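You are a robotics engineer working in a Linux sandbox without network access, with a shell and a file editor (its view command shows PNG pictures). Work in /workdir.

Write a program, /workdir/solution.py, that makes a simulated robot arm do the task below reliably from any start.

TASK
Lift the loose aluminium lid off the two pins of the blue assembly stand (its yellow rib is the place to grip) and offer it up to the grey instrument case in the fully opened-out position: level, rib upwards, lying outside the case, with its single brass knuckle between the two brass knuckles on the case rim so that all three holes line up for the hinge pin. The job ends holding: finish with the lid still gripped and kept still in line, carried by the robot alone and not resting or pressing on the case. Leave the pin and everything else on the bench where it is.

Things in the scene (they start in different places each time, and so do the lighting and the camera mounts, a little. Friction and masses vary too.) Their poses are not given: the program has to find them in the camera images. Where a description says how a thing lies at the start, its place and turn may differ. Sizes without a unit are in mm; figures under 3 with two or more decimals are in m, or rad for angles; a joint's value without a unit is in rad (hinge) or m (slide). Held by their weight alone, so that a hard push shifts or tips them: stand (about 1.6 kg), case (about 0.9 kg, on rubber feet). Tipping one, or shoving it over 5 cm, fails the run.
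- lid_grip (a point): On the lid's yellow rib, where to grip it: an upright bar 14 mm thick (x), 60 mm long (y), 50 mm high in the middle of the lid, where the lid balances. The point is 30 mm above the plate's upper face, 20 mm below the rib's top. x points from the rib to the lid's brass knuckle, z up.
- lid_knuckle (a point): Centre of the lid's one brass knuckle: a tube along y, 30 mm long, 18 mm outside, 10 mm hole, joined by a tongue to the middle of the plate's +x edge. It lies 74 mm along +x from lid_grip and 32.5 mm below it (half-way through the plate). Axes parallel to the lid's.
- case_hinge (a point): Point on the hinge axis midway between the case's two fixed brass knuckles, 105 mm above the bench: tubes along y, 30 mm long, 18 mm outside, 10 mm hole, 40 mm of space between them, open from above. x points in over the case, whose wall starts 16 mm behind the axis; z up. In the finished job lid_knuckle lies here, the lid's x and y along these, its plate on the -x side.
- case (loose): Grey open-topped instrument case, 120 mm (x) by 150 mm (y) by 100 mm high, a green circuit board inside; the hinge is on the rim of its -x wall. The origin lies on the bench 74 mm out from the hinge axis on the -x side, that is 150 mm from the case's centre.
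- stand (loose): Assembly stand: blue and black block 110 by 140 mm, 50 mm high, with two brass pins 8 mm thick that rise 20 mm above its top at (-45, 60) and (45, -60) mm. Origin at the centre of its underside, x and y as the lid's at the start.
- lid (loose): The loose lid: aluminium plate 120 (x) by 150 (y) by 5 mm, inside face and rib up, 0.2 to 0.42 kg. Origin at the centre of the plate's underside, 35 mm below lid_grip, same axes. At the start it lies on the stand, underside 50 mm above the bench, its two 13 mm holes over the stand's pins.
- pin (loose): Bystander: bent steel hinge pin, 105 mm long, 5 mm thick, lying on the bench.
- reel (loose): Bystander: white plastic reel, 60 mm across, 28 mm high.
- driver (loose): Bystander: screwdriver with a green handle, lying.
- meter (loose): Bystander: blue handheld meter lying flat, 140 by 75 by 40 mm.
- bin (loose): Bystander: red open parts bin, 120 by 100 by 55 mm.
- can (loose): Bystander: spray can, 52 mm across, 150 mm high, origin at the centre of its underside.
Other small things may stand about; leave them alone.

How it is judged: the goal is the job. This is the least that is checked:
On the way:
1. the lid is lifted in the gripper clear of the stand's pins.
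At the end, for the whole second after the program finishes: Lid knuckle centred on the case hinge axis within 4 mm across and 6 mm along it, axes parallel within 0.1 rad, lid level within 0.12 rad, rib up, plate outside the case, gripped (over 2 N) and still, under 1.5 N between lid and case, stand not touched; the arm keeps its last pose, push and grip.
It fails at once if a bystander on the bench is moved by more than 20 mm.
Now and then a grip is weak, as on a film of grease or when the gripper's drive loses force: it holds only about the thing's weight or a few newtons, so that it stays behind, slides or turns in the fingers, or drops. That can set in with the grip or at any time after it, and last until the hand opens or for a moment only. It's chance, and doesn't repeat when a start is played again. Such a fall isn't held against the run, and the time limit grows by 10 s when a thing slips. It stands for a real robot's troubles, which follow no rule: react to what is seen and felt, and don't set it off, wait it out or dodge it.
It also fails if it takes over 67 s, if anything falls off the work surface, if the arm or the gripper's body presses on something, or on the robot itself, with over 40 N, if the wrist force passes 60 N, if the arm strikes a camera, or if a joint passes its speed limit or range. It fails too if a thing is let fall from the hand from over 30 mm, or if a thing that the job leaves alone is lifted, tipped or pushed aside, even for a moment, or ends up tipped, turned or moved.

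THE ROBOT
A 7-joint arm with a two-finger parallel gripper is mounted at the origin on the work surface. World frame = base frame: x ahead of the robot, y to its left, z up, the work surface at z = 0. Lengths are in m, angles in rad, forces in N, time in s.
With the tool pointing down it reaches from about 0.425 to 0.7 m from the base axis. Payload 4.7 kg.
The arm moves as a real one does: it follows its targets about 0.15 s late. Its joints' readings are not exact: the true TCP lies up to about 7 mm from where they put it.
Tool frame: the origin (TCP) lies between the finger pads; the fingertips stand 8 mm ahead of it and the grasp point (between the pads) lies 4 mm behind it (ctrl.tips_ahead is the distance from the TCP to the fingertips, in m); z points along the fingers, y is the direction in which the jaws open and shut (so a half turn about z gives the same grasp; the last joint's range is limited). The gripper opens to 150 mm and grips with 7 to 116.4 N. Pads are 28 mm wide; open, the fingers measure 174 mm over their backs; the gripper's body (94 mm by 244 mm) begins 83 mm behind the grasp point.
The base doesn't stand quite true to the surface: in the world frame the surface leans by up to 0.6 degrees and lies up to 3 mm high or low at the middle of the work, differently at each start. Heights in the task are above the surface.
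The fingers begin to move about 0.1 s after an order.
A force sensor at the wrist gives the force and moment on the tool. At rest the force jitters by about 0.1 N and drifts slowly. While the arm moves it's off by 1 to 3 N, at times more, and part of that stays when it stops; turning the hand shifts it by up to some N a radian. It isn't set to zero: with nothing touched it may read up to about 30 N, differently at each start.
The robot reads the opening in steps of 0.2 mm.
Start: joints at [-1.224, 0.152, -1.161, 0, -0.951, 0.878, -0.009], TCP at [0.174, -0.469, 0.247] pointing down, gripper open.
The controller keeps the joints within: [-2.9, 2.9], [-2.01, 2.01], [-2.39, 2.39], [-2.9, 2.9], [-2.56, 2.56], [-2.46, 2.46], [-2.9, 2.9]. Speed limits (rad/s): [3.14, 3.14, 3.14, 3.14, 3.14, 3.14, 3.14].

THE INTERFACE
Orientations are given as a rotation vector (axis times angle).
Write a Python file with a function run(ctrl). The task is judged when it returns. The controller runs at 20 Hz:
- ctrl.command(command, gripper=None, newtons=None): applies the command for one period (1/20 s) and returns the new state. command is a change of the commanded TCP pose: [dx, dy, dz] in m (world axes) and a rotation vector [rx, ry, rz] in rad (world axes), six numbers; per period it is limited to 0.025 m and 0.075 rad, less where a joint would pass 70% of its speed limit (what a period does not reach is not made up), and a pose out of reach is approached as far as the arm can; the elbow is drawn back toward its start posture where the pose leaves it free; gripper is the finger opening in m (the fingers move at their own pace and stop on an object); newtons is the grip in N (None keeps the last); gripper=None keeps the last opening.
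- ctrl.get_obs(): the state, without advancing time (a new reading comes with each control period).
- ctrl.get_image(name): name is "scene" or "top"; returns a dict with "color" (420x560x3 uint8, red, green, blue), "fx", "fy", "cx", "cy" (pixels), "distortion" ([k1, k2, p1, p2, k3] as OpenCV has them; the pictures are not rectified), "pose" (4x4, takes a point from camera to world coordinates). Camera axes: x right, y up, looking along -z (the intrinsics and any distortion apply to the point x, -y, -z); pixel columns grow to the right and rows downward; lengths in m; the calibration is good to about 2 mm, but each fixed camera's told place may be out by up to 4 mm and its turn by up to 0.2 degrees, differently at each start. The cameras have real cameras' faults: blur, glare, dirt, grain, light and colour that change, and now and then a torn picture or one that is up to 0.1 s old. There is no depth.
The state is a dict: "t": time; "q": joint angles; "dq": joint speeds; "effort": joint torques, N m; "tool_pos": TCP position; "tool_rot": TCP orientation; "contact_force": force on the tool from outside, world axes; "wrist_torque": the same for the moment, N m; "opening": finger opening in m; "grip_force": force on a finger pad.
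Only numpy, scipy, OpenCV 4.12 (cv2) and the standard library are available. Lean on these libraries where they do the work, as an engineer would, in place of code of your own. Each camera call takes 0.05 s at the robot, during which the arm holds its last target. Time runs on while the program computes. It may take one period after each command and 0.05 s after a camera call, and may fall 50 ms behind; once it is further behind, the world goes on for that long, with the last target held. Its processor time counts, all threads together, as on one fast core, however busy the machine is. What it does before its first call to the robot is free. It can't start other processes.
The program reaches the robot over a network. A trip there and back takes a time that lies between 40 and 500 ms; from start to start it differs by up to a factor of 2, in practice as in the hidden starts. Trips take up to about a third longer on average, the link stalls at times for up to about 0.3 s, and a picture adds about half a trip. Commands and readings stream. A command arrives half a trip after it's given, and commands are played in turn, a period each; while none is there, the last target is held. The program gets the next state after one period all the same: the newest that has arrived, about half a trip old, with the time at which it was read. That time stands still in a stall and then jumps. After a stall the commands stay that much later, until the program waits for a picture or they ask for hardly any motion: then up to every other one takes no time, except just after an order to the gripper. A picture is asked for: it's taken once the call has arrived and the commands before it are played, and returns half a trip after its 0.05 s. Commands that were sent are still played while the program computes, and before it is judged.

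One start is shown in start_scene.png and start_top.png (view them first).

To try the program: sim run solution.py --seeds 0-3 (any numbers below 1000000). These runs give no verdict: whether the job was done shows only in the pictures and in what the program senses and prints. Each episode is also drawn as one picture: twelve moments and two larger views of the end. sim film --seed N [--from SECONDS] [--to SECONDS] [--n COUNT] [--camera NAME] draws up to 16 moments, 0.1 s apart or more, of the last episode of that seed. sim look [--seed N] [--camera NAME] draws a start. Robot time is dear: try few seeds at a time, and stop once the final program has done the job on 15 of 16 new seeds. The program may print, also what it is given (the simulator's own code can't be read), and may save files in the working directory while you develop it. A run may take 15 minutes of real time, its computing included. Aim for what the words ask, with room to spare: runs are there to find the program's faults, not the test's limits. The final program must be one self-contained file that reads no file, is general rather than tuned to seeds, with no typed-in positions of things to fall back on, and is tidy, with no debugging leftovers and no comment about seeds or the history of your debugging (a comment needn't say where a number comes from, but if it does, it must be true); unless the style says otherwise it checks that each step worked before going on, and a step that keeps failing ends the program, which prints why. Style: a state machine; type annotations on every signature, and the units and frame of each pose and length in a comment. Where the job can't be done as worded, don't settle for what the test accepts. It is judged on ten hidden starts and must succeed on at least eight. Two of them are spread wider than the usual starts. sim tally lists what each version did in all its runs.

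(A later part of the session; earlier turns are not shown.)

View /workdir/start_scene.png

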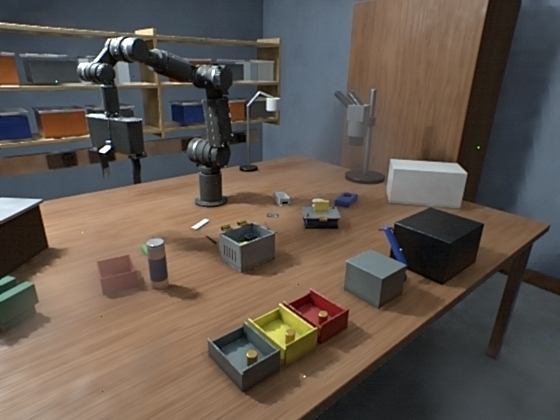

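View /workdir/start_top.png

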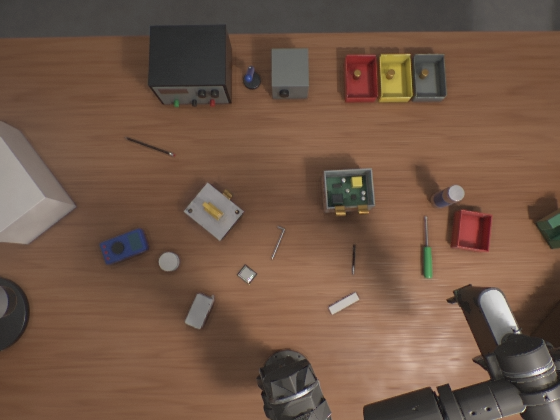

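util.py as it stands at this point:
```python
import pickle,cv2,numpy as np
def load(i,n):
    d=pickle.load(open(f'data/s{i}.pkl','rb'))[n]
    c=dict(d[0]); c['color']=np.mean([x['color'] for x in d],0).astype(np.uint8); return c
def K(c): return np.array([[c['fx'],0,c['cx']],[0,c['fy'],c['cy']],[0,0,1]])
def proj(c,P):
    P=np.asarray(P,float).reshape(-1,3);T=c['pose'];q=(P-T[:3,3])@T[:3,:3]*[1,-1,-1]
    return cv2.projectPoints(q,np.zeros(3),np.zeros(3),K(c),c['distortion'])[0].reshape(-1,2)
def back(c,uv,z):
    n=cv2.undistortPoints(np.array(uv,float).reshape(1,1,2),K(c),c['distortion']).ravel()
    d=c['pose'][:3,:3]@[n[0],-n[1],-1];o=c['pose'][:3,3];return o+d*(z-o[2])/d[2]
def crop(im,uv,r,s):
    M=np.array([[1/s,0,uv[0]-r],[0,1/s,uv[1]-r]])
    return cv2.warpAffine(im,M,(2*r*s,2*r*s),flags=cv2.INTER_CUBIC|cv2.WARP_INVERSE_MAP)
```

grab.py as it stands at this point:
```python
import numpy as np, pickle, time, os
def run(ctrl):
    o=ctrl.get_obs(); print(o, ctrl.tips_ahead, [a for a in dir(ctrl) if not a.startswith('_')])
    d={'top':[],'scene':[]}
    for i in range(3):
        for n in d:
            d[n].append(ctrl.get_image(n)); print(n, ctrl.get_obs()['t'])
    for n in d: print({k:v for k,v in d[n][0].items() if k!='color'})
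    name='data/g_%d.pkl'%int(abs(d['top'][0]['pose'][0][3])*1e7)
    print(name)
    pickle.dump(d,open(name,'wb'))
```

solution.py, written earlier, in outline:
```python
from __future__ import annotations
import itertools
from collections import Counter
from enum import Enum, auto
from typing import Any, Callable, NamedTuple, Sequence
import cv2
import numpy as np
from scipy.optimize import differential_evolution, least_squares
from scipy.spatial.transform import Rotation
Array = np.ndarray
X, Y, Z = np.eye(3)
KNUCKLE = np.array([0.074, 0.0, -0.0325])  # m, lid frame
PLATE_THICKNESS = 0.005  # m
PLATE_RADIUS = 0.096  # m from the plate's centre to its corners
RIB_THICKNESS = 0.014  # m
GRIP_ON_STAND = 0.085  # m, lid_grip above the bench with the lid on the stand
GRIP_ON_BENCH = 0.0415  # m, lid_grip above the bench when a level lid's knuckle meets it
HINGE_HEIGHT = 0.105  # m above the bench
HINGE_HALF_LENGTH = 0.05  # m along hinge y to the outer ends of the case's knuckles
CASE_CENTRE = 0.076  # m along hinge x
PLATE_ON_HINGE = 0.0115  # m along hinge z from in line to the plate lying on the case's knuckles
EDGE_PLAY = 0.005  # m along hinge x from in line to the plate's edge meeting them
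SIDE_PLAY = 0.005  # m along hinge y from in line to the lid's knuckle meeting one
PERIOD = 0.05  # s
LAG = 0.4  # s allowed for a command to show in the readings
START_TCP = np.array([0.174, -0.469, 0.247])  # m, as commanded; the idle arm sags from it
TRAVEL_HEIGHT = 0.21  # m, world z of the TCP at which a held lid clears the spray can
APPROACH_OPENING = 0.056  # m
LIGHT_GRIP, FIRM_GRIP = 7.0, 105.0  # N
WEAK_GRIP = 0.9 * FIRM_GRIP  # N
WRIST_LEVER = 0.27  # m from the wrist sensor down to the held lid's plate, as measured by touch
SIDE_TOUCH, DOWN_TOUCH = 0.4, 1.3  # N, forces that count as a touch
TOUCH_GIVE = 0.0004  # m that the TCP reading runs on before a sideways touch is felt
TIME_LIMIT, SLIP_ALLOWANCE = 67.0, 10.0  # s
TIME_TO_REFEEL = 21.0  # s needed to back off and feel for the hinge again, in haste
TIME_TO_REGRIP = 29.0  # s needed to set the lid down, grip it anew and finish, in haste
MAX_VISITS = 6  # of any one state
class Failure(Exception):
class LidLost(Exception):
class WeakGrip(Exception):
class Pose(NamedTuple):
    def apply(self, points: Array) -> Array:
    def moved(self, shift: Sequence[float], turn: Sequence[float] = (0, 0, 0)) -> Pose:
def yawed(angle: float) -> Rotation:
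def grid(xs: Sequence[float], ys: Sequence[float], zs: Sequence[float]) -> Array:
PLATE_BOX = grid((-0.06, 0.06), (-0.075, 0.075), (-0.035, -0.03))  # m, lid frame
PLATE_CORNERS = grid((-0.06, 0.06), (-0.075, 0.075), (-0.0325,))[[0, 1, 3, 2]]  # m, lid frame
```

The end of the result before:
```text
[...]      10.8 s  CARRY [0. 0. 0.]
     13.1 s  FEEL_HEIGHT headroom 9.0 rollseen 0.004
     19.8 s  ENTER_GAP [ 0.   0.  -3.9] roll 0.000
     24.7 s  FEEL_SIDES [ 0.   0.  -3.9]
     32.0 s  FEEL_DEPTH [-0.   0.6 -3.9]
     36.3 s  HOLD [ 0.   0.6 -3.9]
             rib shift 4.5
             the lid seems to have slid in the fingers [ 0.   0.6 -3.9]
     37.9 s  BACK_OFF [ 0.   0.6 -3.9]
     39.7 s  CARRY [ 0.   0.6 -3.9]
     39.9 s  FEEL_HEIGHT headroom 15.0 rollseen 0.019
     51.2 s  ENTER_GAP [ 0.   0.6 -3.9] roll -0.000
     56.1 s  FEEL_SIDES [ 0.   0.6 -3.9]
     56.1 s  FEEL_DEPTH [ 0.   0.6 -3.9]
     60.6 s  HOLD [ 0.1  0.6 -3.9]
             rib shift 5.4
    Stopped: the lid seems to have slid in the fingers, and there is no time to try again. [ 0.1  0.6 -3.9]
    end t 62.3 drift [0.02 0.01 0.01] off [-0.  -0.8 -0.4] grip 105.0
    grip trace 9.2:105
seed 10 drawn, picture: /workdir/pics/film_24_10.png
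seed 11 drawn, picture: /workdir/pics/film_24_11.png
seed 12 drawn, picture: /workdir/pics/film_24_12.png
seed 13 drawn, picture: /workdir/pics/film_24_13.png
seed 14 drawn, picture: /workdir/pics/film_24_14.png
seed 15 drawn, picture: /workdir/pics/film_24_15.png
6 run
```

```bash
cd /workdir; cat > m4.py <<'E'
from solution import *
import pickle
from util import crop
log,ims,d=pickle.load(open('data/run11.pkl','rb'))
t=View([m[3] for m in ims[:3]]);s=View([m[3] for m in ims[3:5]])
print(match_pattern(t,lid_pattern,.05),match_pattern(t,case_pattern,.105))
c=(colour_classes(t.plan(.08))[::-1,::-1]*[255,127,255])[...,[1,2,0]].astype(np.uint8)
a=np.vstack([np.hstack([cv2.resize(v.rgb.astype(np.uint8),(840,630)) for v in (t,s)]),cv2.resize(c,(1680,700))])
cv2.imwrite('pics/t.png',a[...,::-1])
o=[]
for i in (14,15):
    log,ims,d=pickle.load(open(f'data/run{i}.pkl','rb'))
    x=[m for m in ims if m[1]=='scene' and m[0] in('CARRY','ENTER_GAP','HOLD')]
    o.append(np.hstack([crop(View([m[3]]).rgb.astype(np.uint8),View([m[3]]).project(m[2]['tool_pos']-.02*Z),30,5) for m in x[:6]]))
cv2.imwrite('pics/t2.png',np.vstack(o)[...,::-1])
E
python3 m4.py
```

View /workdir/pics/t.png

View /workdir/pics/t2.png

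```text
(Pose(pos=array([ 0.514, -0.312,  0.05 ]), rot=Rotation.from_matrix(array([[-0.99144486, -0.13052619,  0.        ],
                            [ 0.13052619, -0.99144486,  0.        ],
                            [ 0.        ,  0.        ,  1.        ]]))), 0.5630401372909546) (Pose(pos=array([ 0.502, -0.288,  0.105]), rot=Rotation.from_matrix(array([[ 0.96592583,  0.25881905,  0.        ],
                            [-0.25881905,  0.96592583,  0.        ],
                            [ 0.        ,  0.        ,  1.        ]]))), 0.65724116563797)
```

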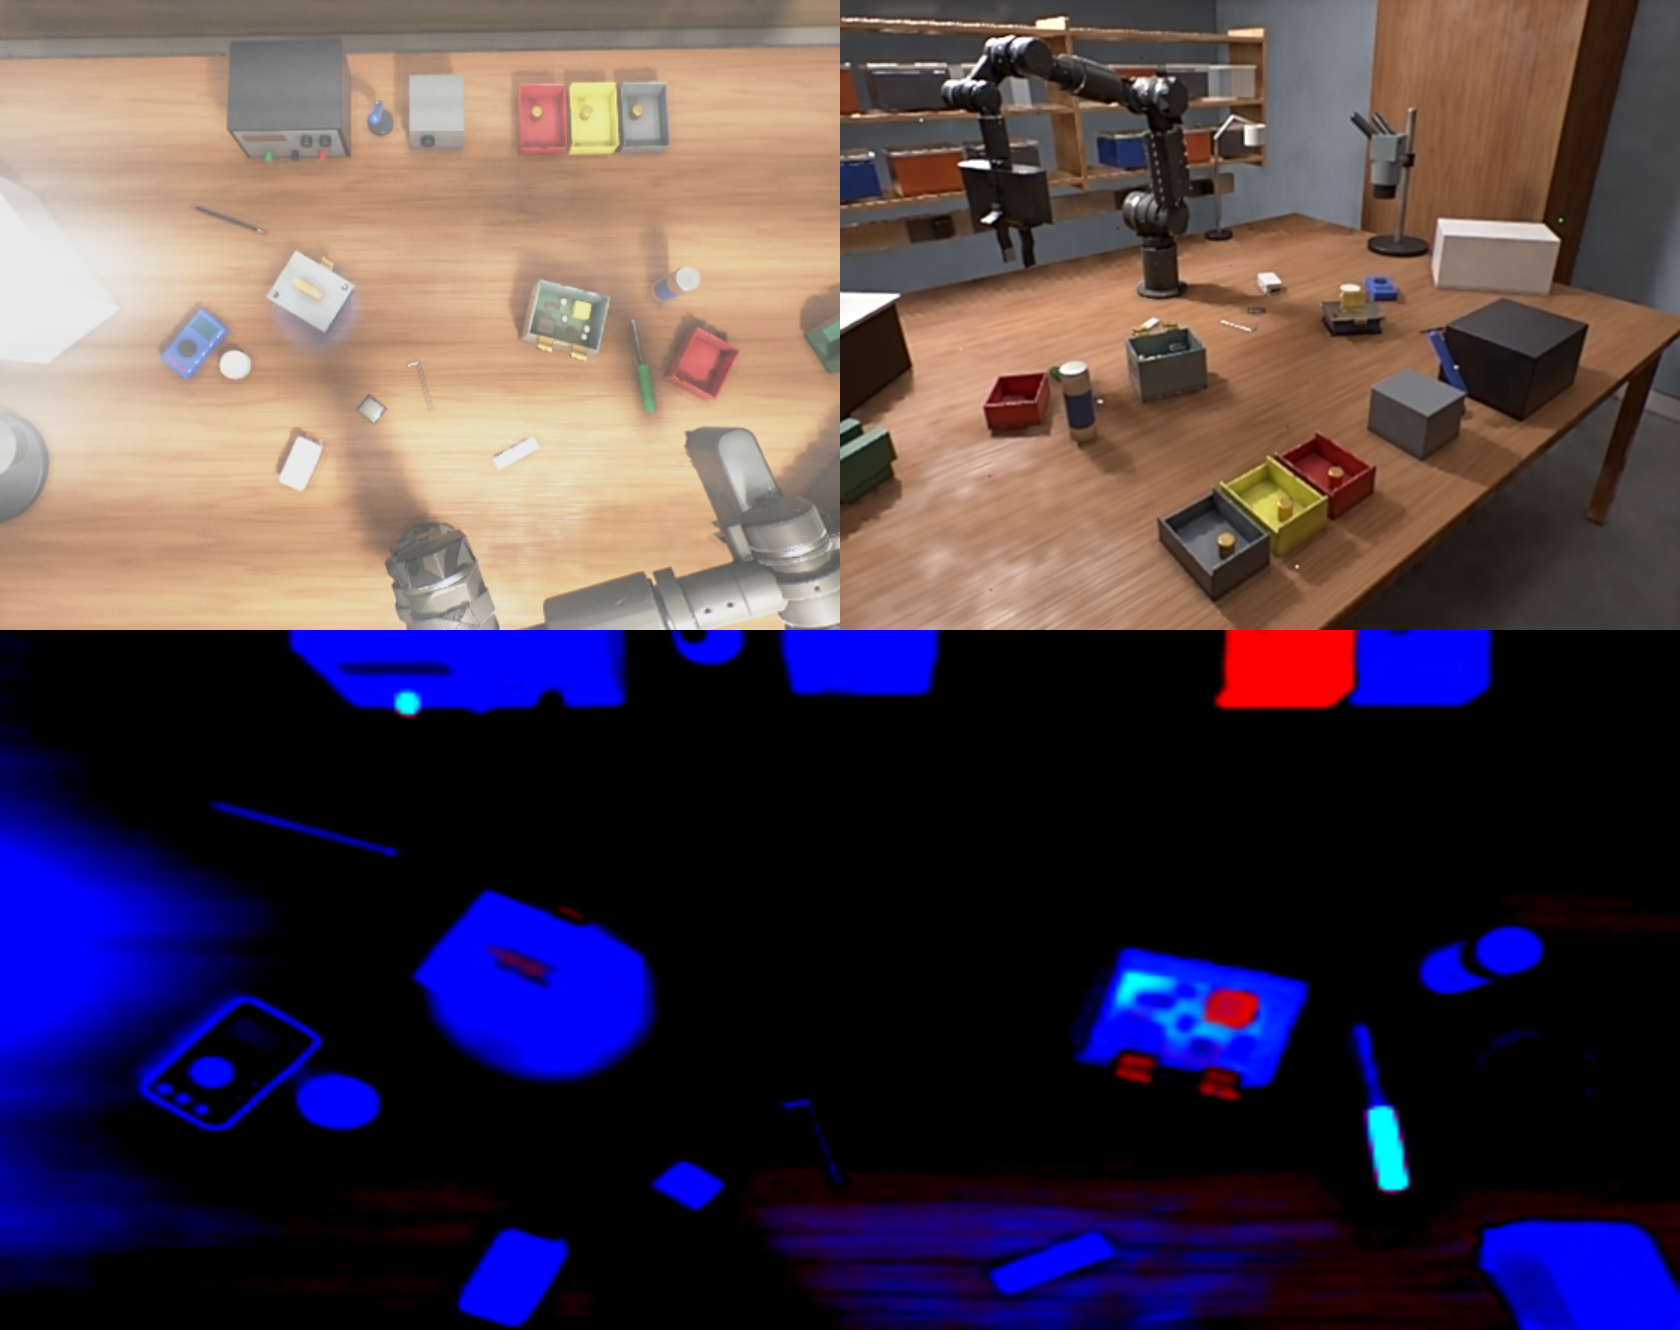

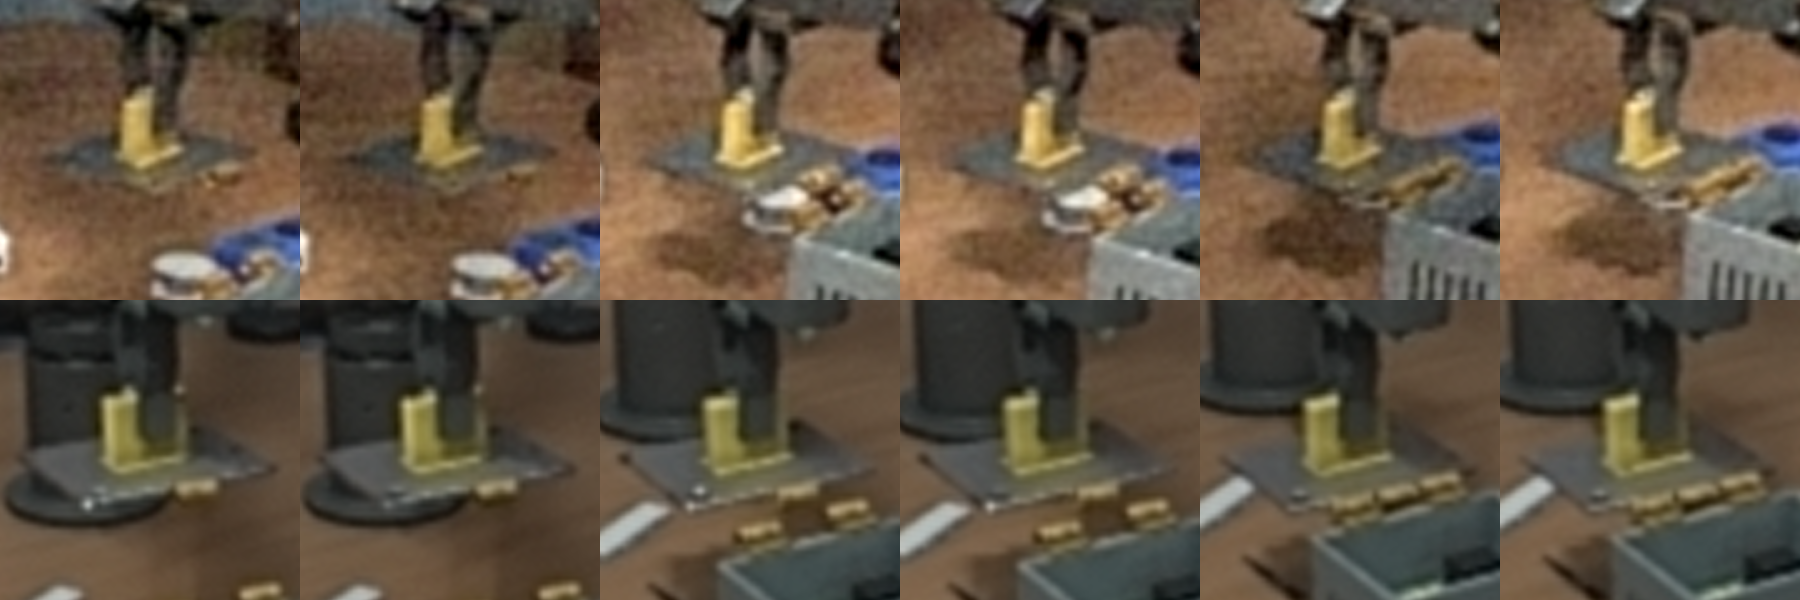

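```bash
cd /workdir; cat > grab.py <<'E'
import pickle
def run(ctrl):
    d={'top':[ctrl.get_image('top') for _ in range(3)],'scene':[ctrl.get_image('scene') for _ in range(2)]}
    name='data/g_%d.pkl'%int(d['top'][0]['pose'][0][3]*1e7);print('LOG',name);pickle.dump(d,open(name,'wb'))
E
sim run grab.py --seeds 100-135 | awk '/^seed [0-9]+:/{s=$2+0} /LOG/{system("mv " $2 " data/s" s ".pkl")}'
cat > m4.py <<'E'
from solution import *
import pickle
for i in range(8,16):
    ims=pickle.load(open(f'data/run{i}.pkl','rb'))[1];pickle.dump({'top':[m[3] for m in ims[:3]],'scene':[m[3] for m in ims[3:5]]},open(f'data/s{i}.pkl','wb'))
o=[cv2.resize(pickle.load(open(f'data/s{i}.pkl','rb'))['top'][0]['color'][70:330,100:480],(304,208),interpolation=cv2.INTER_AREA) for i in range(100,136)]
cv2.imwrite('pics/t.png',np.vstack([np.hstack(o[i*6:i*6+6]) for i in range(6)])[...,::-1])
o=[]
for i in (6,7,9,10,12,13,14,15):
    log,ims,d=pickle.load(open(f'data/run{i}.pkl','rb'));P=lambda k:Pose(d[k][0],Rotation.from_rotvec(d[k][1]))
    b=sight_lid(View([m[3] for m in ims[3:5]]),P('lid'),.01).pos-P('lid').pos;r=[];rb=P('goal').pos-P('hinge').apply(-KNUCKLE)
    for tag in ('ENTER_GAP','HOLD'):
        x=[m for m in ims if m[1]=='scene' and m[0]==tag][:2]
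        r.append(rib_picture(View([m[3] for m in x]),Pose(x[1][2]['tool_pos']+.004*Z+b-rb,P('goal').rot)))
    print(i,(b*1e3).round(1),rib_shift(*r));o.append(cv2.resize(np.hstack(r)[::-1].astype(np.uint8),None,fx=3,fy=3))
cv2.imwrite('pics/t2.png',np.hstack([np.vstack(o[:4]),np.vstack(o[4:])])[...,::-1])
E
python3 m4.py
```

View /workdir/pics/t.png

View /workdir/pics/t2.png

```text
6 [2.  1.9 2.3] 0.001
7 [1.6 2.  4.7] 0.004
9 [-1.7 -2.7  3.8] 0.001
10 [4.1 4.1 2.6] 0.001
12 [ 0.3  0.4 -3.5] 0.0014142135623730952
13 [ 2.7  3.9 -3.3] 0.002
14 [ -5.   -7.2 -32.4] 0.004
15 [  7.9   7.2 -39.9] 0.003605551275463989
```

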